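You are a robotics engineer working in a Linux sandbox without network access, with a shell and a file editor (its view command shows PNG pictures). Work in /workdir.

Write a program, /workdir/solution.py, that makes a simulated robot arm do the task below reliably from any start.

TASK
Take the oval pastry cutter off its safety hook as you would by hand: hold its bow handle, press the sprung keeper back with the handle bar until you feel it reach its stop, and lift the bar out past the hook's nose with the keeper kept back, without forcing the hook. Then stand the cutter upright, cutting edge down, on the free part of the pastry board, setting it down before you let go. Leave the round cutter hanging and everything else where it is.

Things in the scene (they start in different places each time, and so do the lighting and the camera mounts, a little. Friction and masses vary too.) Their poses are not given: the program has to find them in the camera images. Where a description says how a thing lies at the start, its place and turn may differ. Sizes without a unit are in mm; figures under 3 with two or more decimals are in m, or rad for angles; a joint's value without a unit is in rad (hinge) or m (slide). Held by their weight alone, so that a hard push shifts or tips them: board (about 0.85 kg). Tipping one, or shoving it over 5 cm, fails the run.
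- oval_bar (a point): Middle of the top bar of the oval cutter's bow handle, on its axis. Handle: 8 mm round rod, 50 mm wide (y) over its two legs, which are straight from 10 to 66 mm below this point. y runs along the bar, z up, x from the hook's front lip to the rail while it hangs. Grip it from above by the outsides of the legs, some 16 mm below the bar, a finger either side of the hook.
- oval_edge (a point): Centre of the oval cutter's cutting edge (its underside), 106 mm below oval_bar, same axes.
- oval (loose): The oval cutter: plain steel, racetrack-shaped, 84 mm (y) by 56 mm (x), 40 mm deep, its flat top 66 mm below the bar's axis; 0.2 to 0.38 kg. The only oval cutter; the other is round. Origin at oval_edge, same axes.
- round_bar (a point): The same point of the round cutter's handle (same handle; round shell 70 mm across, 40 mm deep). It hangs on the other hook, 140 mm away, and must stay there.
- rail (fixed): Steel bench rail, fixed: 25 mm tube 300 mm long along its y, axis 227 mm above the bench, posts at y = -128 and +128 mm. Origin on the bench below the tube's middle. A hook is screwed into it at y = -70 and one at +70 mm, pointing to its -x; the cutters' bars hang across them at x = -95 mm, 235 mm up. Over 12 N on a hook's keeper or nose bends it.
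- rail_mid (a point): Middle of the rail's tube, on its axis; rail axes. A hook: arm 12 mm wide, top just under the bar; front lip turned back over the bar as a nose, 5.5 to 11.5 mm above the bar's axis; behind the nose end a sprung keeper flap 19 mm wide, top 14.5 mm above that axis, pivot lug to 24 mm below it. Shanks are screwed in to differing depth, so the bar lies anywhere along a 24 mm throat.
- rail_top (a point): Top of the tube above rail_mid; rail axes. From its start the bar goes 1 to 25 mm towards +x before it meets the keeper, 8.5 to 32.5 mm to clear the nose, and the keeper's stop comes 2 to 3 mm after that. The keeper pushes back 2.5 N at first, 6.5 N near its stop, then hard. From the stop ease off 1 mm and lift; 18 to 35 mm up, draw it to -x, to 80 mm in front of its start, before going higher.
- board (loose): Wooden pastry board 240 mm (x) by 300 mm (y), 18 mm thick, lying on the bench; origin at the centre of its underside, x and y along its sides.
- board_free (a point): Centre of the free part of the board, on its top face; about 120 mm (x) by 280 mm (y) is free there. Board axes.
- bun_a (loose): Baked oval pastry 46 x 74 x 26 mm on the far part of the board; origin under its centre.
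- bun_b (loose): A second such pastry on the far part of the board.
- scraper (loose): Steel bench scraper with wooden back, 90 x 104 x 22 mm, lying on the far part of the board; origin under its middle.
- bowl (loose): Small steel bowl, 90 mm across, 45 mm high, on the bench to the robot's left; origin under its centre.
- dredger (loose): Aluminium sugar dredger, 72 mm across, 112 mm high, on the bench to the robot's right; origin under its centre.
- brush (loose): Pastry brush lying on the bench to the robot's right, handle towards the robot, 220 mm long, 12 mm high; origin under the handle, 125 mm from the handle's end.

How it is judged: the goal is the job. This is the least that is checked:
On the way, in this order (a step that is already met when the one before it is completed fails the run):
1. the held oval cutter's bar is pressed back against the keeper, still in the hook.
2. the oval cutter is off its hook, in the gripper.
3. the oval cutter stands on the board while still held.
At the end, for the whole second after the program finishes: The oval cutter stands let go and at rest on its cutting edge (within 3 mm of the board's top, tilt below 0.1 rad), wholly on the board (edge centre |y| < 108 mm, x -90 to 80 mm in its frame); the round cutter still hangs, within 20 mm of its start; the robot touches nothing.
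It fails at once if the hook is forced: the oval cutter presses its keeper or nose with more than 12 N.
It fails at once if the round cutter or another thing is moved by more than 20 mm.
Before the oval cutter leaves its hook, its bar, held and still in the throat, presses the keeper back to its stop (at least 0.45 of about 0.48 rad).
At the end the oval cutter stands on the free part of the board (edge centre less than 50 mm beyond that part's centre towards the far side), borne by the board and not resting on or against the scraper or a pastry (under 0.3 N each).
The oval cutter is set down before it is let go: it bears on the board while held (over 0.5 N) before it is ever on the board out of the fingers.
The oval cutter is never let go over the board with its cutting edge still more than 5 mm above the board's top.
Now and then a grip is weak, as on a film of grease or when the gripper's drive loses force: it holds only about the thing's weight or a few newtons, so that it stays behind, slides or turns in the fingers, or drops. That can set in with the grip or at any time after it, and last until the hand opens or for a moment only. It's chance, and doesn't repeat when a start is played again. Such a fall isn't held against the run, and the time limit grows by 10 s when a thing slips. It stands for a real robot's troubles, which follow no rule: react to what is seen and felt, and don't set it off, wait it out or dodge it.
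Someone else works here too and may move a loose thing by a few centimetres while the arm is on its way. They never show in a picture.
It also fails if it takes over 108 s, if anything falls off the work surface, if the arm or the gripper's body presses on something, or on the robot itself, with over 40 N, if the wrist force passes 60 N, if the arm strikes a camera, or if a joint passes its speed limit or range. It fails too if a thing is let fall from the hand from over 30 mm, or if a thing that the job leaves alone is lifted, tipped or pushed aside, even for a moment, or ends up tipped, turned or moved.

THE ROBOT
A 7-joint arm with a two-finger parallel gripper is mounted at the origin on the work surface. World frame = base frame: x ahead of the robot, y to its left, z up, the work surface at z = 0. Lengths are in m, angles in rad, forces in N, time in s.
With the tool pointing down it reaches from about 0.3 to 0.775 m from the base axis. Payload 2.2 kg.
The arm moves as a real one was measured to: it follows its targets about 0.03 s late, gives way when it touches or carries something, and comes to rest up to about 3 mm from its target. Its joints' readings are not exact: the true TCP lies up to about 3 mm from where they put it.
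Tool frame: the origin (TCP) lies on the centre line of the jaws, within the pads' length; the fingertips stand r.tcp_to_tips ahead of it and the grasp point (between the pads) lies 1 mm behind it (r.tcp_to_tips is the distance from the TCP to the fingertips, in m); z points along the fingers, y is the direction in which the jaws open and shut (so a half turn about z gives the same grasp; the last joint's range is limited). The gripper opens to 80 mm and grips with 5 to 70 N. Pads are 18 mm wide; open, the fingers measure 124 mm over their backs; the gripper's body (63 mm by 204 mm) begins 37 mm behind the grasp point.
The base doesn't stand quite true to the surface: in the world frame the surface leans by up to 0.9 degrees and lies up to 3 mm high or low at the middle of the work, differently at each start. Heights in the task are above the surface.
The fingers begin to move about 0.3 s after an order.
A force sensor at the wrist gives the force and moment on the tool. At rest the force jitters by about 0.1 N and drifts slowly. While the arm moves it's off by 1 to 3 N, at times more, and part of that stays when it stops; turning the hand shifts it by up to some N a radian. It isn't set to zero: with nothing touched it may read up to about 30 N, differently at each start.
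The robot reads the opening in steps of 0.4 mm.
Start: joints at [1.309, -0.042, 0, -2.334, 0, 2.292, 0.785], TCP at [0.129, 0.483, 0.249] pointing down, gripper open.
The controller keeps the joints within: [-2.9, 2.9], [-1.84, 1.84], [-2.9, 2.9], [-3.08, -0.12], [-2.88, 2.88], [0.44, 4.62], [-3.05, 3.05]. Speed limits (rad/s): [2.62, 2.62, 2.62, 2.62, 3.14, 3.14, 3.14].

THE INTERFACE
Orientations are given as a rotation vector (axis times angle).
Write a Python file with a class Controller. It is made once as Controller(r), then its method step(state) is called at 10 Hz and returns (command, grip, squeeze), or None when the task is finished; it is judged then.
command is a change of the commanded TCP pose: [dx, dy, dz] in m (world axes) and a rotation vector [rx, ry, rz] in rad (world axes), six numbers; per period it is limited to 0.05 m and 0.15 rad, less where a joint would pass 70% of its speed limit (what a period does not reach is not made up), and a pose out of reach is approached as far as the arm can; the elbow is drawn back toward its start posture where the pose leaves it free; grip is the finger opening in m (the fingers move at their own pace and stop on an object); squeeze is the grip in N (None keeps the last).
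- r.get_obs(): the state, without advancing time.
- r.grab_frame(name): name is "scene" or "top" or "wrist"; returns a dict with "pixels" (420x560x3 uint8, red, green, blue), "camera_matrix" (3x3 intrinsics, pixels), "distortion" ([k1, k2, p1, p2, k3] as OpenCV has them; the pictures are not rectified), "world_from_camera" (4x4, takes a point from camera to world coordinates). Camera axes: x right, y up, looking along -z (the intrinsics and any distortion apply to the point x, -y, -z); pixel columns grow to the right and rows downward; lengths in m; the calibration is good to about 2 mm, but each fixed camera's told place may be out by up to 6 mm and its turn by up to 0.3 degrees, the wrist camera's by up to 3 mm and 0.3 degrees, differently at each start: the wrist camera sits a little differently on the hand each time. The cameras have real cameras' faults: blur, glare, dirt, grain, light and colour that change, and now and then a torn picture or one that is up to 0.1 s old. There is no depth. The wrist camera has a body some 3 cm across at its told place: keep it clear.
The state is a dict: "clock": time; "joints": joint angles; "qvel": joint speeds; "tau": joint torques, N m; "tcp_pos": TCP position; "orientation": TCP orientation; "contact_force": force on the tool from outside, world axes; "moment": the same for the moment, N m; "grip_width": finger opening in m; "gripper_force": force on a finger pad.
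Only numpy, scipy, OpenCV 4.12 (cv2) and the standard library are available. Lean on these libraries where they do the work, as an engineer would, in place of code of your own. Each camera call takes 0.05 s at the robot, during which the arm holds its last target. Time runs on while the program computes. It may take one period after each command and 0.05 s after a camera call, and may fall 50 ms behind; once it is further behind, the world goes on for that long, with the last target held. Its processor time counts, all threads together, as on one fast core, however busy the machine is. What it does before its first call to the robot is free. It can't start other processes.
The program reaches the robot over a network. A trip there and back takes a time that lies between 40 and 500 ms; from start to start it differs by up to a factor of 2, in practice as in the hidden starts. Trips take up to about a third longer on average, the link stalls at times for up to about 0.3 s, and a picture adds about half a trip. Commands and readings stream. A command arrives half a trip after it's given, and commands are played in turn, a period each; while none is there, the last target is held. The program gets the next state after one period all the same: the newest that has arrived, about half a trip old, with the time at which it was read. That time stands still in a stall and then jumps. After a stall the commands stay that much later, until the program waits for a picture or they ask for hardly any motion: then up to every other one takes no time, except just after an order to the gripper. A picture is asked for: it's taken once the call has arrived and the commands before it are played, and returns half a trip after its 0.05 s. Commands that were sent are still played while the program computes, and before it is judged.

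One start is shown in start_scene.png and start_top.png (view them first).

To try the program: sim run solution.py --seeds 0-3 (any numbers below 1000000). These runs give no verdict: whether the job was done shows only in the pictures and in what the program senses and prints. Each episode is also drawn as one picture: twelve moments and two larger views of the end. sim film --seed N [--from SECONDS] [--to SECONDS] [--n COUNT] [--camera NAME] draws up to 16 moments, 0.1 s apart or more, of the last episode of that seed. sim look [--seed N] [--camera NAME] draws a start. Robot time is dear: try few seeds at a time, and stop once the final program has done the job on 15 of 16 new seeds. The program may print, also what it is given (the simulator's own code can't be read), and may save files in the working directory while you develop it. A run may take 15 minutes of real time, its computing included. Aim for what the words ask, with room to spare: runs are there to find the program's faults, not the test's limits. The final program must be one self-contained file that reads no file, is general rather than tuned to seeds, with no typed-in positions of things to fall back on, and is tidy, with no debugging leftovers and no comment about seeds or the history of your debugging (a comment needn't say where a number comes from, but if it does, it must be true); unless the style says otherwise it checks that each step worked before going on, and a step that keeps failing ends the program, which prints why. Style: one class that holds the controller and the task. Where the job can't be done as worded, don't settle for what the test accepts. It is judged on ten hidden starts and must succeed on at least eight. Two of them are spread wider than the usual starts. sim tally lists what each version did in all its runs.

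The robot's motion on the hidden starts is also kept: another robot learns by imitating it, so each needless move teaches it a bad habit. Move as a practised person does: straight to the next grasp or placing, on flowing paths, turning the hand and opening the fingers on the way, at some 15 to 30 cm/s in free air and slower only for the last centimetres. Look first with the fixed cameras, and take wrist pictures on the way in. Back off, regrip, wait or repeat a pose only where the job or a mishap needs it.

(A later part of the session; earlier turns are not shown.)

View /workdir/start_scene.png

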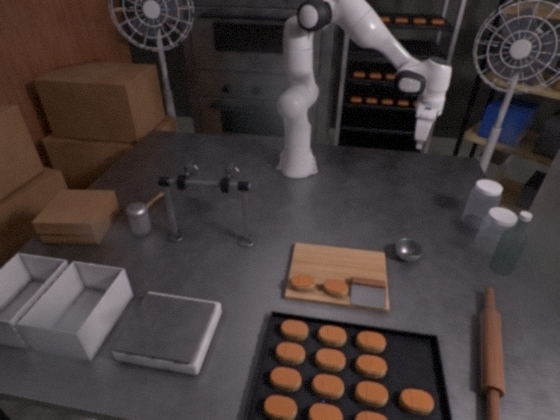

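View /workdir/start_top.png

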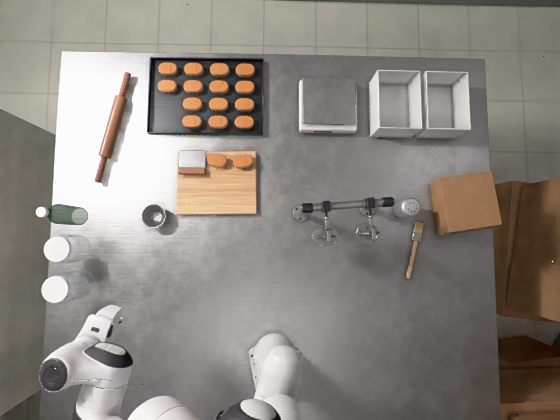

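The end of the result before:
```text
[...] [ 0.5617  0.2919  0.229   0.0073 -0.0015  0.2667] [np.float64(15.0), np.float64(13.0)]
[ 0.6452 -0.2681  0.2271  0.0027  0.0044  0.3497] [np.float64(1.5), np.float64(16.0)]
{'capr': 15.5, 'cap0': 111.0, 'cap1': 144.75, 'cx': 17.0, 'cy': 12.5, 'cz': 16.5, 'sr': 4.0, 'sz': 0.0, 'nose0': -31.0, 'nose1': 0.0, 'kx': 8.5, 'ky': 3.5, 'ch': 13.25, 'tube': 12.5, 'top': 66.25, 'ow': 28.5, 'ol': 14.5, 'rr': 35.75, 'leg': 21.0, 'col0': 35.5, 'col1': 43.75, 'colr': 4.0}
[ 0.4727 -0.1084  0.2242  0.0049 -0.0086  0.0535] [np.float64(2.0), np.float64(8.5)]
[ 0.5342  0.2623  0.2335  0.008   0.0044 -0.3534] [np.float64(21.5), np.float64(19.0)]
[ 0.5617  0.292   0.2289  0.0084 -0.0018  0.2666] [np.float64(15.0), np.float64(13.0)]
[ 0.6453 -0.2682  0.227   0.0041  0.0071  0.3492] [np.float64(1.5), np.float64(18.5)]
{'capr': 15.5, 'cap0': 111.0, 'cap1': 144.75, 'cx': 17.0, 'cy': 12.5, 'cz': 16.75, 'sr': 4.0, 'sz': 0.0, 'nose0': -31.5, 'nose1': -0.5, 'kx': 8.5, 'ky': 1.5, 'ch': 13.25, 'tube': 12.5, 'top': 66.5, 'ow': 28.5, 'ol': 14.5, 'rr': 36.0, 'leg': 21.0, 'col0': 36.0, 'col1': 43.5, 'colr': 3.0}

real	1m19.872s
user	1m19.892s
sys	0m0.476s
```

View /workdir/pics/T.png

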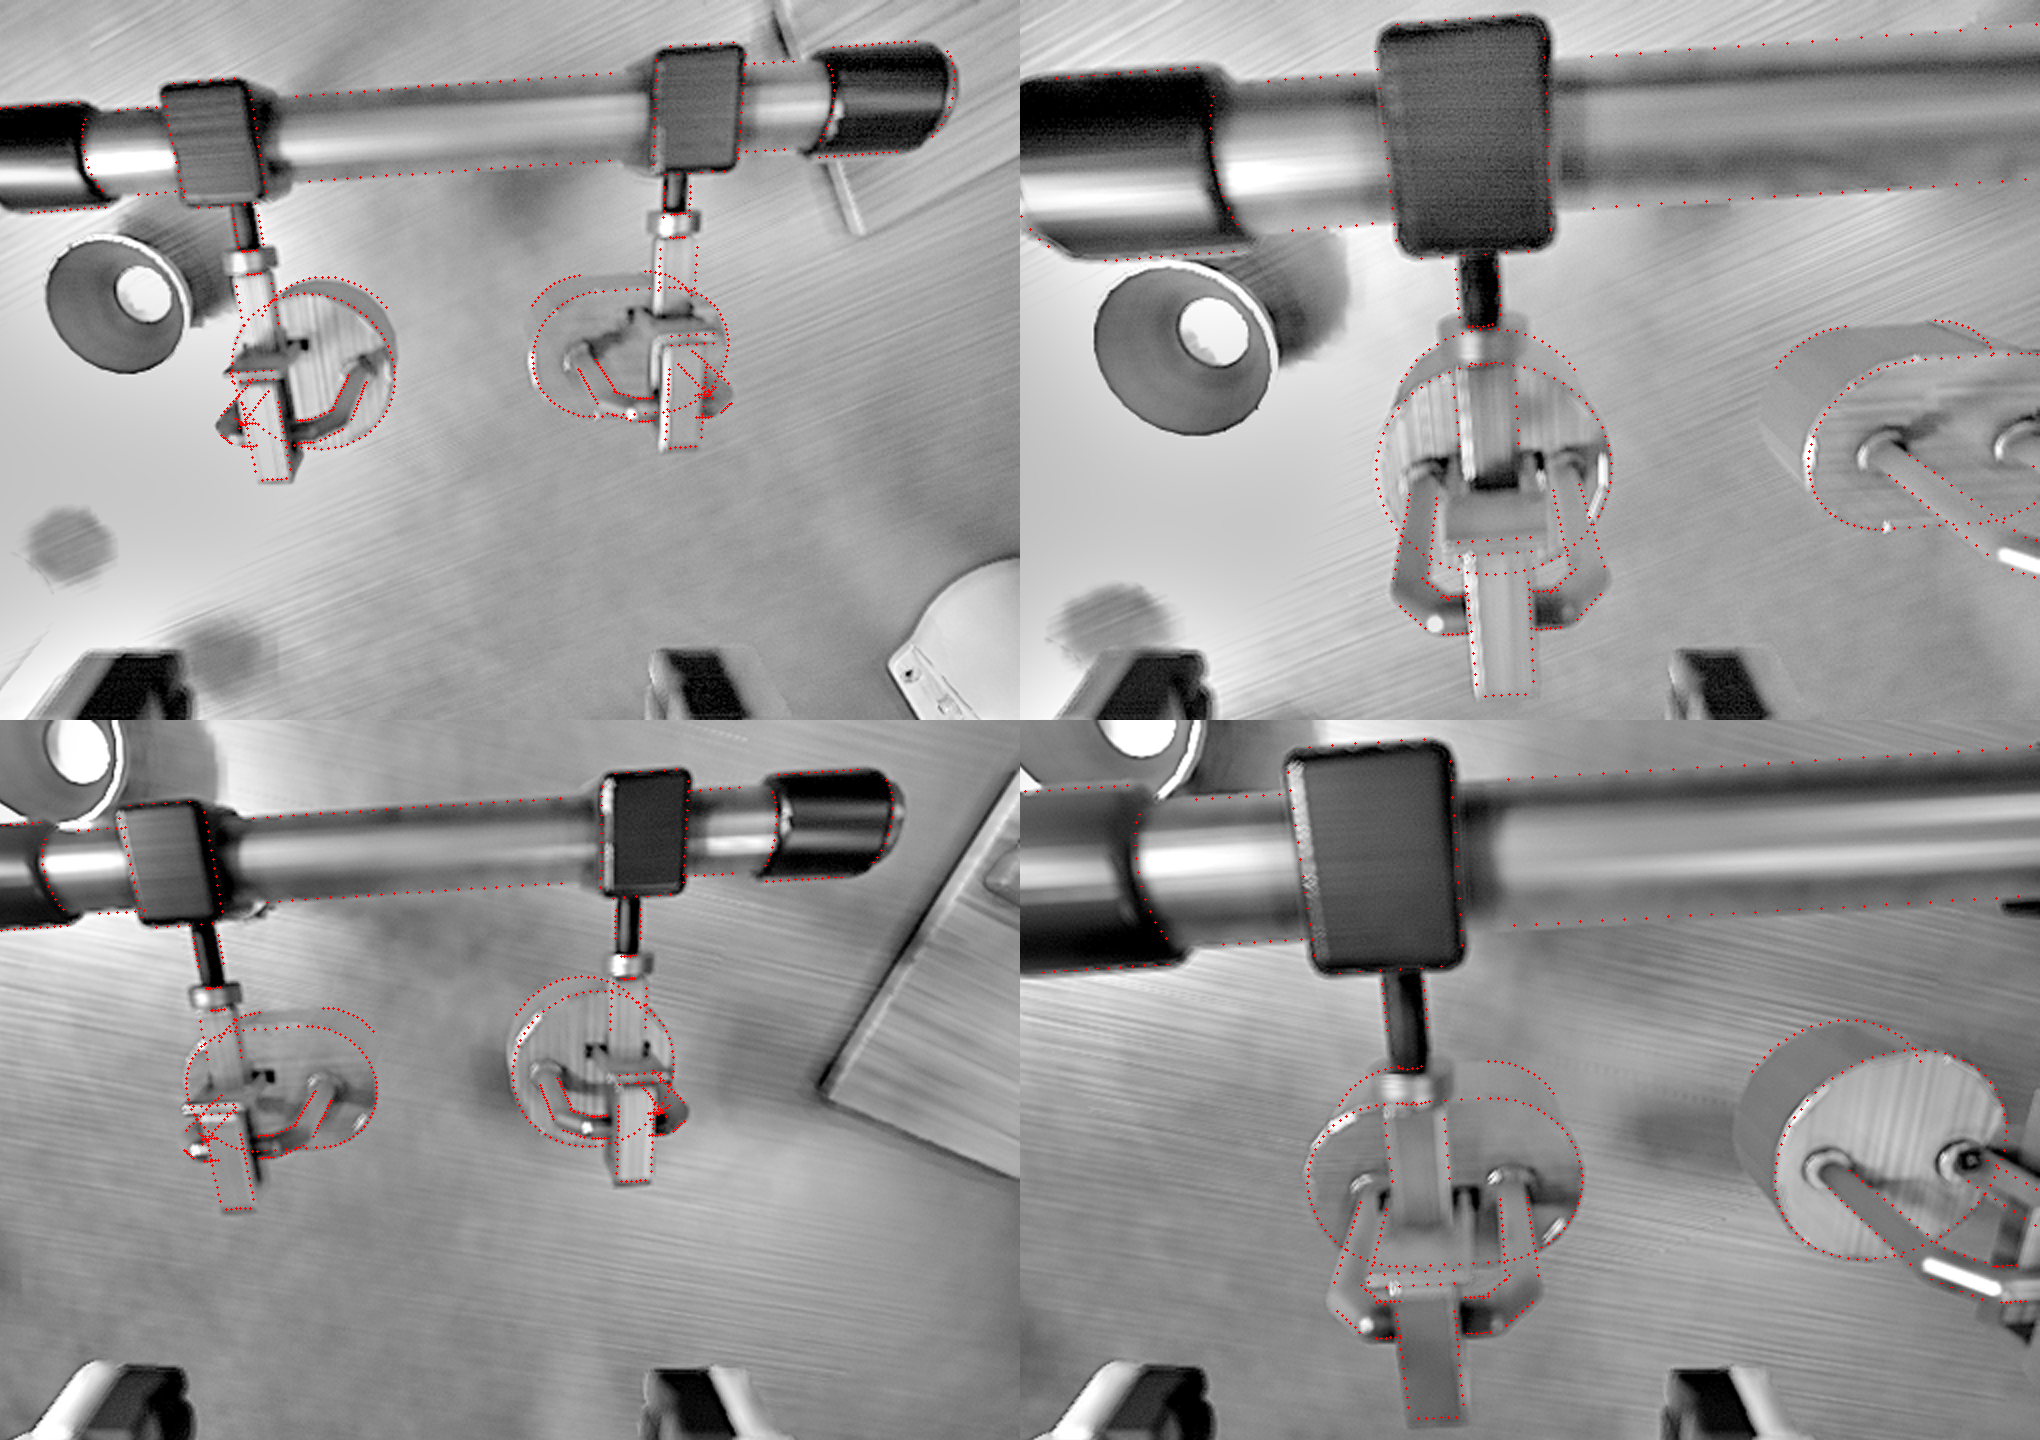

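```bash
cd /workdir; cat > part_head.py <<'E'
"""Take the oval pastry cutter off its safety hook and stand it on the pastry board."""
import itertools

import cv2
import numpy as np
from scipy.interpolate import BPoly
from scipy.optimize import differential_evolution
from scipy.spatial.transform import Rotation

cv2.setNumThreads(1)

MM = 1e-3
E
cat > part_vision.py <<'E'
    # ------------------------------------------------------------------ edge models
    # A model is an array (pieces, samples, 7): point, tangent and rod radius, in mm.
    # A pose is (x, y, z, roll, pitch, yaw) in the world frame.

    @staticmethod
    def _line(a, b, radius=0.0):
        a, b = np.array(a, float), np.array(b, float)
        u = (np.arange(SAMPLES)[:, None] + 0.5) / SAMPLES
        tangent = np.tile((b - a) / np.linalg.norm(b - a), (SAMPLES, 1))
        return [np.c_[a + u * (b - a), tangent, np.full(SAMPLES, radius)]]

    def _rod(self, a, b, radius):
        return self._line(a, b, radius) + self._line(a, b, -radius)

    @staticmethod
    def _arc(centre, e1, e2, start, stop, pieces):
        n = SAMPLES * pieces
        a = np.radians(start + (stop - start) * (np.arange(n)[:, None] + 0.5) / n)
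        tangent = (np.cos(a) * e2 - np.sin(a) * e1) / np.linalg.norm(e1)
        points = centre + np.cos(a) * e1 + np.sin(a) * e2
        return list(np.c_[points, tangent, np.zeros(n)].reshape(pieces, SAMPLES, 7))

    @staticmethod
    def _shifted(model, offset):
        return model + np.r_[offset, np.zeros(4)]

    def _rail_model(self):
        """Tube, end caps, hook clamps and shanks, about the middle of the tube."""
        edges = []
        for s in (-1, 1):
            for a, b, radius in ((0, 25, 12.5), (25, 50, 12.5), (87, 105, 12.5),
                                 (114, 128, 15.5), (128, 141, 15.5)):
                edges += self._rod((0, s * a, 0), (0, s * b, 0), radius)
            for y, radius in ((111, 12.5), (145, 14)):
                edges += self._arc((0, s * y, 0), (radius, 0, 0), (0, 0, radius), 30, 150, 2)
            for q in (-1, 1):
                y = s * 70
                edges += self._line((q * 17, y - 10, 16.5), (q * 17, y + 10, 16.5))
                edges += self._line((-15, y + q * 12.5, 16.5), (0, y + q * 12.5, 16.5))
                edges += self._line((0, y + q * 12.5, 16.5), (15, y + q * 12.5, 16.5))
            edges += self._rod((-21, s * 70, 0), (-32, s * 70, 0), 4)
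        return np.array(edges)

    def _hook_model(self):
        """Nose, keeper, arm and collar, about the axis of a bar that just meets the keeper."""
        edges = self._line((-31.5, -5, 11.5), (-31.5, 5, 11.5))
        for q in (-6, 6):
            edges += self._line((-29, q, 11.5), (-15, q, 11.5))
            edges += self._line((-15, q, 11.5), (-1, q, 11.5))
            edges += self._line((18, q, -4), (34, q, -4))
        for x in (5, 8.5):
            edges += self._line((x, -8, 14.5), (x, 8, 14.5))
        for x in (36.5, 43.5):
            edges += self._arc((x, 0, -8), (0, 8, 0), (0, 0, 8), 30, 150, 1)
        return np.array(edges)

    def _handle_model(self):
        """The bow handle, about the middle of its bar."""
        edges = []
        for q in (-1, 1):
            knots = [(0, q * 7, 0), (0, q * 13, 0), (0, q * 21, -10), (0, q * 21, -35),
                     (0, q * 21, -58)]
            for a, b in itertools.pairwise(knots):
                edges += self._rod(a, b, 4)
        return np.array(edges)

    def _shell_model(self, radius, straight):
        """Top rim and rail-side cutting edge of a cutter, about the middle of its bar."""
        edges = []
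        for q in (-1, 1):
            e1, e2 = (radius, 0, 0), (0, q * radius, 0)
            edges += self._arc((0, q * straight / 2, -66), e1, e2, 0, 180, 6)
            edges += self._arc((0, q * straight / 2, -106), e1, e2, 0, 60, 2)
            if straight:
                edges += self._line((q * radius, -straight / 2, -66),
                                    (q * radius, straight / 2, -66))
        return np.array(edges)

    def _board_model(self):
        """Outline of the board's top face, about its centre."""
        corners = np.array([(-120, -150, 0), (120, -150, 0), (120, 150, 0), (-120, 150, 0)])
        edges = []
        for a, b in zip(corners, np.roll(corners, -1, axis=0)):
            for p, q in itertools.pairwise(np.linspace(a, b, 7)):
                edges += self._line(p, q)
        return np.array(edges)

    def _cutters_model(self, side):
        """Both cutters in the rail's frame, the oval one on the hook at side * 70 mm."""
        return np.concatenate([self._shifted(self.oval_model, self._bar_offset(side)),
                               self._shifted(self.round_model, self._bar_offset(-side))])

    @staticmethod
    def _bar_offset(side):
        return np.array([-95.0, side * 70.0, 8.0])

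    # ------------------------------------------------------------------ image tools

    @staticmethod
    def _to_world(pose, points):
        return pose[:3] + Rotation.from_euler("xyz", pose[3:]).apply(points)

    @staticmethod
    def _project(frame, points):
        """Pixel coordinates of world points."""
        camera = np.asarray(frame["world_from_camera"])
        local = (points - camera[:3, 3]) @ camera[:3, :3] * (1, -1, -1)
        x, y = local[..., 0] / local[..., 2], local[..., 1] / local[..., 2]
        k1, k2, p1, p2, k3 = frame["distortion"]
        r2 = np.minimum(x * x + y * y, 1.5)     # the lens model folds back outside the picture
        gain = 1 + r2 * (k1 + r2 * (k2 + r2 * k3))
        u = x * gain + 2 * p1 * x * y + p2 * (r2 + 2 * x * x)
        v = y * gain + 2 * p2 * x * y + p1 * (r2 + 2 * y * y)
        k = np.asarray(frame["camera_matrix"])
        return np.stack([k[0, 0] * u + k[0, 2], k[1, 1] * v + k[1, 2]], axis=-1)

    def _plan_view(self, frame, image, height, xs, ys):
        """The image resampled onto a level plane; rows follow x and columns y."""
        grid = np.stack(np.broadcast_arrays(xs[:, None], ys[None], height), axis=-1)
        pixels = self._project(frame, grid).astype(np.float32)
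        return cv2.remap(image, pixels, None, cv2.INTER_LINEAR, borderMode=cv2.BORDER_REPLICATE)

    @staticmethod
    def _woodiness(frame):
        rgb = cv2.GaussianBlur(frame["pixels"].astype(np.float32), (0, 0), 1.0)
        return (rgb[..., 0] - rgb[..., 2]) / (rgb[..., 0] + rgb[..., 2] + 8)

    def _edge_field(self, frame, blur, wood):
        """Gradient of log brightness (or of wood colour), normalised by the local contrast."""
        cache = frame.setdefault("fields", {})
        if (blur, wood) not in cache:
            if wood:
                image = cv2.GaussianBlur(self._woodiness(frame), (0, 0), blur)
            else:
                grey = cv2.cvtColor(frame["pixels"].astype(np.float32), cv2.COLOR_RGB2GRAY)
                image = np.log(cv2.GaussianBlur(grey, (0, 0), blur) + 4)
            gx, gy = cv2.Sobel(image, -1, 1, 0), cv2.Sobel(image, -1, 0, 1)
            size = cv2.magnitude(gx, gy)
            floor = 0.1 / blur if wood else 2 * np.median(size[::4, ::4]) + 1e-4
            scale = 0.5 * size + 0.7 * cv2.blur(size, (25, 25)) + floor
            cache[blur, wood] = cv2.merge([gx / scale, gy / scale])
        return cache[blur, wood]

    def _outline(self, frame, model, pose):
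        """Pixels of a model's edges and the unit normals there."""
        turn = Rotation.from_euler("xyz", pose[3:]).as_matrix()
        points = model[..., :3] @ turn.T * MM + pose[:3]
        tangents = model[..., 3:6] @ turn.T
        across = np.cross(tangents, points - np.asarray(frame["world_from_camera"])[:3, 3])
        points += across / np.linalg.norm(across, axis=-1, keepdims=True) * model[..., 6:] * MM
        pixels = self._project(frame, points)
        along = self._project(frame, points + tangents * MM) - pixels
        along /= np.linalg.norm(along, axis=-1, keepdims=True)
        return pixels, along[..., ::-1] * (1, -1)

    def _matcher(self, frames, model, pose, axes, blur, wood=False):
        """A function that scores small moves of a pose along the given axes, many at once."""
        views = []
        for frame in frames:
            pixels, normals = self._outline(frame, model, pose)
            seen = ((pixels > 0) & (pixels < frame["pixels"].shape[1::-1])).all(axis=(1, 2))
            if seen.any():
                slopes = [(self._outline(frame, model[seen], pose + a * 0.01)[0] - pixels[seen])
                          .ravel() / 0.01 for a in axes]
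                views.append((self._edge_field(frame, blur, wood), np.float32(pixels[seen]),
                              np.float32(normals[seen]), np.float32(slopes)))
        pieces = max(sum(len(view[1]) for view in views), 1)

        def score(moves):
            total = np.zeros(len(moves))
            for field, pixels, normals, slopes in views:
                at = (pixels.ravel() + np.float32(moves) @ slopes).reshape(len(moves), -1, 2)
                found = cv2.remap(field, at, None, cv2.INTER_LINEAR)
                fit = np.einsum("mpk,pk->mp", found.reshape(len(moves), len(normals), -1),
                                normals.reshape(len(normals), -1))
                total += (fit if wood else np.abs(fit)).sum(axis=1)
            return total / (pieces * SAMPLES)

        return score

    def _score(self, frames, model, pose, blur=1.2):
        return self._matcher(frames, model, pose, np.eye(6)[:1], blur)(np.zeros((1, 1)))[0]

    def _fit(self, frames, model, pose, span, blur, wood=False, effort=12):
        """The pose within +-span (mm and degrees) whose edges match best, and its score."""
        span = np.r_[np.multiply(span[:3], MM), np.radians(span[3:])]
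        axes = np.diag(span)[span > 0]
        score = self._matcher(frames, model, pose, axes, blur, wood)
        best = differential_evolution(
            lambda moves: -score(moves.T), [(-1, 1)] * len(axes), x0=np.zeros(len(axes)),
            popsize=effort, maxiter=22, tol=0.003, mutation=(0.4, 0.8), recombination=0.9,
            polish=False, vectorized=True, updating="deferred", rng=0)
        return pose + best.x @ axes, -best.fun

    # ------------------------------------------------------------------ finding things

    def _turned_views(self, frame, image, height, step, yaws):
        """Plan views of the working area, turned by each yaw, with their pixel-to-world maps."""
        xs, ys = np.arange(0.15, 0.95, step), np.arange(-0.7, 0.7, step)
        plan = self._plan_view(frame, image, height, xs, ys)
        for yaw in yaws:
            turn = cv2.getRotationMatrix2D((len(ys) / 2, len(xs) / 2), np.degrees(yaw), 1)
            turned = cv2.warpAffine(plan, turn, plan.shape[::-1], borderMode=cv2.BORDER_REPLICATE,
                                    flags=cv2.INTER_LINEAR | cv2.WARP_INVERSE_MAP)
            yield yaw, turned, turn[::-1] * step + [[0, 0, xs[0]], [0, 0, ys[0]]]

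    def _find_rail(self, frame):
        """Rail pose from the top picture: four dark blocks in a row, then an edge fit."""
        step = 4 * MM
        blue = np.log(cv2.GaussianBlur(frame["pixels"][..., 2].astype(np.float32), (0, 0), 1) + 10)
        candidates = []
        for yaw, view, to_world in self._turned_views(frame, blue, RAIL_HEIGHT + 0.01, step,
                                                      np.radians(np.arange(-60, 61, 3))):
            def at(x, y):
                row, column = 8 + round(x * MM / step), 34 + round(y * MM / step)
                return view[row:row + view.shape[0] - 16, column:column + view.shape[1] - 68]

            contrasts = []
            for s in (-1, 1):
                clamp, cap, tube = at(0, s * 70), at(0, s * 128), at(0, s * 98)
                contrasts += [(at(28, s * 70) + at(-28, s * 80)) / 2 - clamp,
                              (at(28, s * 128) + at(-28, s * 128)) / 2 - cap,
                              tube - clamp, tube - cap, at(0, s * 40) - clamp]
            contrasts = np.minimum(contrasts, 0.6)
            _, score, _, (column, row) = cv2.minMaxLoc(contrasts.mean(0) + contrasts.min(0) / 2)
            candidates.append((score, *to_world @ (column + 34, row + 8, 1), yaw))
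        distinct = []
        for _, x, y, yaw in sorted(candidates, reverse=True):
            if all(np.hypot(x - pose[0], y - pose[1]) > 0.03 for pose in distinct):
                distinct.append(np.array([x, y, RAIL_HEIGHT, 0, 0, yaw]))
        fits = [self._fit([frame], self.rail_model, pose, (10, 10, 0, 0, 0, 6), 0.8)
                for pose in distinct[:3]]
        return max(fits, key=lambda fit: fit[1])

    def _oval_side(self, frames, rail, blur):
        """Which hook (+1 or -1 along the rail) holds the oval cutter, and by what margin."""
        lead = 0.0
        for side in (-1, 1):
            bar = np.r_[self._to_world(rail, self._bar_offset(side) * MM), rail[3:]]
            oval, circle = (self._score(frames, shell, bar, blur)
                            for shell in (self.oval_shell, self.round_shell))
            lead += side * (oval - circle)
        return (1 if lead > 0 else -1), abs(lead)

    def _find_board(self, frame):
        """Pose of the board's top face from the top picture: a wood-coloured rectangle."""
        step = 5 * MM
        candidates = []
        wood = np.clip(self._woodiness(frame), -0.1, 0.25)
        for yaw, view, to_world in self._turned_views(frame, wood, BOARD_HEIGHT, step,
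                                                      np.radians(np.arange(-44, 45, 4))):
            inside = cv2.blur(view, (59, 47))
            rim = (cv2.blur(view, (69, 57)) * 69 * 57 - inside * 59 * 47) / (69 * 57 - 59 * 47)
            _, score, _, (column, row) = cv2.minMaxLoc(inside - rim)
            candidates.append((score, *to_world @ (column, row, 1), yaw))
        _, x, y, yaw = max(candidates)
        pose = np.array([x, y, BOARD_HEIGHT, 0, 0, yaw])
        return self._fit([frame], self.board_model, pose, (15, 15, 0, 0, 0, 6), 1.2, wood=True)

    def _throat(self, frames, rail, side):
        """How far the hanging bar has to go before it meets the keeper."""
        bar = np.r_[self._to_world(rail, self._bar_offset(side) * MM), rail[3:]]
        along = np.r_[Rotation.from_euler("xyz", rail[3:]).apply((1, 0, 0)), 0, 0, 0]
        gaps = np.arange(0, 26.1, 0.25) * MM
        score = self._matcher(frames, self.hook_model, bar + along * 13 * MM, [along], 1.2)
        return gaps[np.argmax(score(gaps[:, None] - 13 * MM))]
E
cat > t_vis.py <<'E'
src=open('part_head.py').read()+"SAMPLES=5;RAIL_HEIGHT=.227;BOARD_HEIGHT=.018\nclass Controller:\n"+open('part_vision.py').read()
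exec(src)
import glob,pickle,time
c=Controller();c.rail_model=c._rail_model();c.hook_model=c._hook_model();c.board_model=c._board_model()
c.oval_shell=c._shell_model(28.5,28);c.round_shell=c._shell_model(35.5,0)
c.oval_model=np.concatenate([c._handle_model(),c.oval_shell]);c.round_model=np.concatenate([c._handle_model(),c.round_shell])
np.set_printoptions(precision=4,suppress=True,linewidth=200)
if __name__=='__main__':
  for f in sorted(glob.glob('d/p*.pkl')):
    o,fr=pickle.load(open(f,'rb'))
    for n in('top','top2'):
        t=time.time();r,s=c._find_rail(fr[n]);t1=time.time();b=c._find_board(fr[n]);print(r,round(s,2),c._oval_side([fr[n]],r,.8),b,round(t1-t,2),round(time.time()-t1,2))
  D,res=pickle.load(open('fit.pkl','rb'))
  for f,(p,th) in zip(sorted(glob.glob('d/w_*.pkl')),res):
    fr,b,out=pickle.load(open(f,'rb'));r,s=c._find_rail(fr['top']);F=[o[1] for o in out];print(f,r-p,th)
    for i,j in((1,4),(1,7),(3,4),(8,7)):
        t=time.time()
        q,s=c._fit([F[i]],c.rail_model,r,(22,22,10,0,0,3),3.5,effort=25);q,s=c._fit([F[i]],c.rail_model,q,(4,4,6,0,0,1.5),1.2)
        side,m=c._oval_side([F[i]],q,1.2);t1=time.time()
        M=np.concatenate([c.rail_model,c._cutters_model(side)])
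        q2,s2=c._fit([F[i],F[j]],M,q,(3,3,4,1,1,1),1.2);t2=time.time()
        sd=1 if j==4 else -1;w=lambda q:c._to_world(q,c._bar_offset(sd)*MM)*1e3
        bar=np.r_[w(p)*MM,p[3:]];cf,cs=c._fit([F[j]],c.oval_model if sd==side else c.round_model,bar,(20,10,3,0,0,15),1.2,effort=25)
        print(i,j,(w(q)-w(p)).round(1),round(s,2),side,round(m,2),(w(q2)-w(p)).round(1),round(s2,2),c._throat([F[i],F[j]],q2,sd),round(t1-t,2),round(t2-t1,2),((cf-bar)*1e3).round(1),round(cs,2))
E
OMP_NUM_THREADS=1 python3 t_vis.py
```

```text
[0.571  0.2908 0.227  0.     0.     0.2624] 0.96 (1, np.float64(0.2761188242170546)) (array([ 0.976 ,  0.2196,  0.018 ,  0.    ,  0.    , -0.0343]), np.float64(0.5089158376057943)) 0.24 0.04
[0.5708 0.2906 0.227  0.     0.     0.2603] 0.96 (1, np.float64(0.24947776529524063)) (array([ 0.9757,  0.2195,  0.018 ,  0.    ,  0.    , -0.012 ]), np.float64(0.5335502624511719)) 0.14 0.04
[ 0.5427  0.2624  0.227   0.      0.     -0.3583] 0.85 (-1, np.float64(0.04749869505564369)) (array([ 0.5682, -0.7389,  0.018 ,  0.    ,  0.    ,  0.1753]), np.float64(0.46726859410603844)) 0.14 0.04
[ 0.5427  0.2624  0.227   0.      0.     -0.3583] 0.85 (-1, np.float64(0.04754597345987954)) (array([ 0.5677, -0.7389,  0.018 ,  0.    ,  0.    ,  0.1747]), np.float64(0.46467037200927735)) 0.17 0.04
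[ 0.4723 -0.1149  0.227   0.      0.      0.0474] 1.02 (-1, np.float64(0.13050147162543405)) (array([ 0.5639, -0.751 ,  0.018 ,  0.    ,  0.    ,  0.2447]), np.float64(0.41254539489746095)) 0.13 0.04
[ 0.4724 -0.1148  0.227   0.      0.      0.0489] 1.02 (-1, np.float64(0.12753704124026827)) (array([ 0.5581, -0.7525,  0.018 ,  0.    ,  0.    ,  0.2444]), np.float64(0.42188943227132164)) 0.13 0.05
[ 0.6376 -0.2627  0.227   0.      0.      0.3327] 0.91 (1, np.float64(0.1856356620788575)) (array([ 0.5607, -0.7395,  0.018 ,  0.    ,  0.    ,  0.1787]), np.float64(0.4886786460876465)) 0.13 0.04
[ 0.6374 -0.2628  0.227   0.      0.      0.3327] 0.91 (1, np.float64(0.17182451883951833)) (array([ 0.5612, -0.7391,  0.018 ,  0.    ,  0.    ,  0.1779]), np.float64(0.48844531377156575)) 0.13 0.05
[0.8796 0.1373 0.227  0.     0.     0.9586] 0.49 (1, np.float64(0.015553530057271336)) (array([ 0.5661, -0.1342,  0.018 ,  0.    ,  0.    , -0.1275]), np.float64(1.006143569946289)) 0.17 0.04
[0.8796 0.1373 0.227  0.     0.     0.9589] 0.49 (1, np.float64(0.01153070131937664)) (array([ 0.5661, -0.1342,  0.018 ,  0.    ,  0.    , -0.1275]), np.float64(1.0073477427164714)) 0.13 0.04
[ 0.6452 -0.2145  0.227   0.      0.      0.2689] 1.03 (-1, np.float64(0.3314807997809516)) (array([ 0.5453, -0.7103,  0.018 ,  0.    ,  0.    ,  0.202 ]), np.float64(0.40280367533365885)) 0.17 0.05
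[ 0.6452 -0.2145  0.227   0.      0.      0.2689] 1.03 (-1, np.float64(0.33180441326565213)) (array([ 0.5455, -0.7103,  0.018 ,  0.    ,  0.    ,  0.2011]), np.float64(0.40334993998209634)) 0.14 0.04
d/w_474_-121.pkl [-0.0004 -0.0065  0.0028 -0.0049  0.0086 -0.0061] [np.float64(2.0), np.float64(8.5)]
1 4 [0.1 1.1 1.2] 0.96 -1 0.55 [-0.  -0.2  0.1] 0.68 0.0095 0.04 0.03 [-0.1 -1.4  0.7  0.   0.  46.4] 0.59
1 7 [0.3 1.1 1.9] 0.96 -1 0.55 [0.1 0.1 0.4] 0.73 0.00275 0.04 0.03 [ 0.7 -0.2  1.7  0.   0.  27.5] 0.62
3 4 [ 0.  -0.   0.8] 0.96 -1 0.48 [-0.2 -0.4  0.4] 0.64 0.0095 0.04 0.02 [-0.1 -1.4  0.7  0.   0.  46.4] 0.59
8 7 [0.2 0.4 0.5] 1.01 -1 0.68 [ 0.2 -0.   0.3] 0.76 0.00275 0.04 0.03 [ 0.7 -0.2  1.7  0.   0.  27.5] 0.62
d/w_543_265.pkl [ 0.0085  0.0001 -0.0065 -0.008  -0.0044 -0.005 ] [np.float64(21.5), np.float64(19.0)]
1 4 [ 0.6  1.7 -1.7] 0.89 -1 0.35 [ 0.  -0.1  0.4] 0.63 0.01925 0.07 0.04 [ 0.3 -0.6  0.5  0.   0.  -7.6] 0.53
1 7 [ 0.6  1.6 -0.5] 0.89 -1 0.35 [-0.1 -0.2  0. ] 0.65 0.021750000000000002 0.04 0.05 [ -0.3  -0.6  -0.2   0.    0.  -28.5] 0.6
3 4 [ 0.4  0.6 -2.3] 0.8 -1 0.57 [ 0.2 -0.  -1. ] 0.6 0.0185 0.06 0.03 [ 0.3 -0.6  0.5  0.   0.  -7.6] 0.53
8 7 [-0.1 -0.9 -5.2] 0.82 -1 0.3 [-0.1 -0.1 -0.7] 0.64 0.02125 0.36 0.03 [ -0.3  -0.6  -0.2   0.    0.  -28.5] 0.6
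d/w_570_286.pkl [ 0.0093 -0.0011 -0.0019 -0.0084  0.0018 -0.0041] [np.float64(15.0), np.float64(13.0)]
1 4 [0.3 0.3 1. ] 0.9 1 0.29 [ 0.1 -0.2  0.5] 0.62 0.0135 0.05 0.04 [-0.6 -0.5  0.9  0.   0.   6.9] 0.47
1 7 [0.1 0.3 2.1] 0.9 1 0.29 [ 0.  -0.1  0.3] 0.63 0.01325 0.04 0.03 [ 1.6  0.8  3.   0.   0.  10. ] 0.5
3 4 [-0.3  0.1  0.1] 0.87 1 0.38 [-0.4 -0.3 -0. ] 0.61 0.014 0.04 0.03 [-0.6 -0.5  0.9  0.   0.   6.9] 0.47
8 7 [0.2 0.3 1. ] 0.93 1 0.47 [ 0.2 -0.1  0.4] 0.61 0.01325 0.04 0.03 [ 1.6  0.8  3.   0.   0.  10. ] 0.5
d/w_636_-268.pkl [-0.0077  0.0055  0.     -0.0041 -0.0071 -0.0165] [np.float64(1.5), np.float64(18.5)]
1 4 [ 0.2  0.4 -1.5] 0.73 1 0.5 [-0.1 -0.2  0.6] 0.62 0.01925 0.05 0.03 [ 0.7  0.4  2.3  0.   0.  -2.6] 0.7
1 7 [ 0.2  0.4 -0.9] 0.73 1 0.5 [-0.1  0.4  1. ] 0.64 0.0025 0.04 0.03 [0.8 0.3 2.9 0.  0.  4.5] 0.65
3 4 [-0.9  0.5 -1.4] 0.67 1 0.52 [-0.2  0.   0.6] 0.61 0.01925 0.05 0.03 [ 0.7  0.4  2.3  0.   0.  -2.6] 0.7
8 7 [-0.1  0.8 -0.7] 0.69 1 0.52 [-0.   0.2  0.7] 0.65 0.0025 0.05 0.02 [0.8 0.3 2.9 0.  0.  4.5] 0.65
```

```bash
cd /workdir; python3 - <<'E'
s=open('part_vision.py').read()
a=s.index("    def _turned_views"); b=s.index("    def _oval_side")
s=s[:a]+'''    def _search_plane(self, frame, image, height, step, yaws, pattern):
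        """For each yaw, the pose within reach where `pattern` rates a plan view highest."""
        xs, ys = np.arange(0.1, 1.0, step), np.arange(-0.75, 0.75, step)
        plan = self._plan_view(frame, image, height, xs, ys)
        reach = np.hypot(xs[:, None], ys[None])
        allowed = np.uint8((reach < 0.87) & (xs[:, None] > 0.25) & (np.abs(ys) < 0.6))
        found = []
        for yaw in yaws:
            turn = cv2.getRotationMatrix2D((len(ys) / 2, len(xs) / 2), np.degrees(yaw), 1)
            view, mask = (cv2.warpAffine(a, turn, (len(ys), len(xs)),
                                         flags=cv2.INTER_LINEAR | cv2.WARP_INVERSE_MAP)
                          for a in (plan, allowed))
            _, score, _, at = cv2.minMaxLoc(pattern(view), mask)
            column, row = turn @ (*at, 1)
            found.append((score, xs[0] + row * step, ys[0] + column * step, yaw))
        return [np.array([x, y, height, 0, 0, yaw]) for _, x, y, yaw in sorted(found)[::-1]]

    def _find_rail(self, frame):
        """Rail pose from the top picture: four dark blocks on a tube, then an edge fit."""
        step = 4 * MM

        def blocks(view):
            def at(x, y):
                return np.roll(view, (-round(x * MM / step), -round(y * MM / step)), (0, 1))

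            contrasts = []
            for s in (-1, 1):
                clamp, cap, tube = at(0, s * 70), at(0, s * 128), at(0, s * 98)
                contrasts += [(at(28, s * 70) + at(-28, s * 88)) / 2 - clamp,
                              (at(28, s * 128) + at(-28, s * 128)) / 2 - cap,
                              tube - clamp, tube - cap, at(0, s * 40) - clamp,
                              at(0, s * 12) - clamp]
            contrasts = np.minimum(contrasts, 0.5)
            return contrasts.mean(axis=0) + contrasts.min(axis=0) / 2

        light = np.log(cv2.GaussianBlur(frame["pixels"][..., 2].astype(np.float32), (0, 0), 1) + 10)
        light = np.where(self._woodiness(frame) > 0.25, np.minimum(light, np.log(30, dtype="f")),
                         light)
        distinct = []
        for pose in self._search_plane(frame, light, RAIL_HEIGHT, step,
                                       np.radians(np.arange(-60, 61, 3)), blocks):
            if all(np.linalg.norm(pose[:2] - other[:2]) > 0.03 for other in distinct):
                distinct.append(pose)
        fits = [self._fit([frame], self.rail_model, pose, (12, 12, 0, 0, 0, 6), 0.8)
                for pose in distinct[:4]]
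        return max(fits, key=lambda fit: fit[1])

'''+s[b:]
a=s.index("        step = 5 * MM\n"); b=s.index("        return self._fit([frame], self.board_model")
s=s[:a]+'''        def rectangle(view):
            inner, outer = (cv2.boxFilter(view, -1, size, normalize=False)
                            for size in ((59, 47), (69, 57)))
            return inner / (59 * 47) - (outer - inner) / (69 * 57 - 59 * 47)

        wood = np.clip(self._woodiness(frame), -0.1, 0.25)
        pose = self._search_plane(frame, wood, BOARD_HEIGHT, 5 * MM,
                                  np.radians(np.arange(-44, 45, 4)), rectangle)[0]
'''+s[b:]
open('part_vision.py','w').write(s)
E
OMP_NUM_THREADS=1 python3 t_vis.py | head -12
```

```text
[0.5709 0.2907 0.227  0.     0.     0.2625] 0.96 (1, np.float64(0.2754906283484565)) (array([ 0.5618, -0.1723,  0.018 ,  0.    ,  0.    , -0.1751]), np.float64(0.9714434941609701)) 0.4 0.05
[0.5707 0.2908 0.227  0.     0.     0.2607] 0.96 (1, np.float64(0.25112038983239066)) (array([ 0.5621, -0.1726,  0.018 ,  0.    ,  0.    , -0.1726]), np.float64(0.9651190439860026)) 0.39 0.05
[ 0.5428  0.262   0.227   0.      0.     -0.3588] 0.85 (-1, np.float64(0.05167786015404596)) (array([ 0.5139, -0.0871,  0.018 ,  0.    ,  0.    ,  0.0975]), np.float64(0.920245361328125)) 0.38 0.05
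[ 0.5428  0.2621  0.227   0.      0.     -0.3587] 0.85 (-1, np.float64(0.05232660240597192)) (array([ 0.5139, -0.0871,  0.018 ,  0.    ,  0.    ,  0.0975]), np.float64(0.9213139216105143)) 0.38 0.05
[ 0.4724 -0.1147  0.227   0.      0.      0.0472] 1.02 (-1, np.float64(0.14320771429273813)) (array([ 0.5202,  0.2588,  0.018 ,  0.    ,  0.    , -0.1236]), np.float64(0.8594983418782552)) 0.38 0.05
[ 0.4723 -0.1149  0.227   0.      0.      0.0466] 1.02 (-1, np.float64(0.12927562395731607)) (array([ 0.5204,  0.2588,  0.018 ,  0.    ,  0.    , -0.122 ]), np.float64(0.8581393559773763)) 0.38 0.05
[ 0.6374 -0.2627  0.227   0.      0.      0.3306] 0.91 (1, np.float64(0.1736258718702528)) (array([ 0.624 ,  0.2879,  0.018 ,  0.    ,  0.    , -0.0244]), np.float64(0.9203604380289714)) 0.39 0.04
[ 0.6373 -0.2628  0.227   0.      0.      0.3323] 0.91 (1, np.float64(0.164102241728041)) (array([ 0.6248,  0.2881,  0.018 ,  0.    ,  0.    , -0.0293]), np.float64(0.9248448053995768)) 0.39 0.05
[0.5457 0.3239 0.227  0.     0.     0.3498] 0.91 (1, np.float64(0.006406731075710659)) (array([ 0.5661, -0.1342,  0.018 ,  0.    ,  0.    , -0.1275]), np.float64(1.006143569946289)) 0.27 0.05
[0.5459 0.324  0.227  0.     0.     0.3518] 0.91 (-1, np.float64(0.002798106935289202)) (array([ 0.5661, -0.1342,  0.018 ,  0.    ,  0.    , -0.1275]), np.float64(1.0073477427164714)) 0.27 0.05
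[ 0.6452 -0.2146  0.227   0.      0.      0.2673] 1.03 (-1, np.float64(0.3271606789694892)) (array([ 0.6086,  0.2037,  0.018 ,  0.    ,  0.    , -0.1839]), np.float64(0.8425298055013021)) 0.27 0.05
[ 0.6453 -0.2144  0.227   0.      0.      0.2674] 1.03 (-1, np.float64(0.3316955831315782)) (array([ 0.6086,  0.2037,  0.018 ,  0.    ,  0.    , -0.1839]), np.float64(0.8428329467773438)) 0.26 0.05
```

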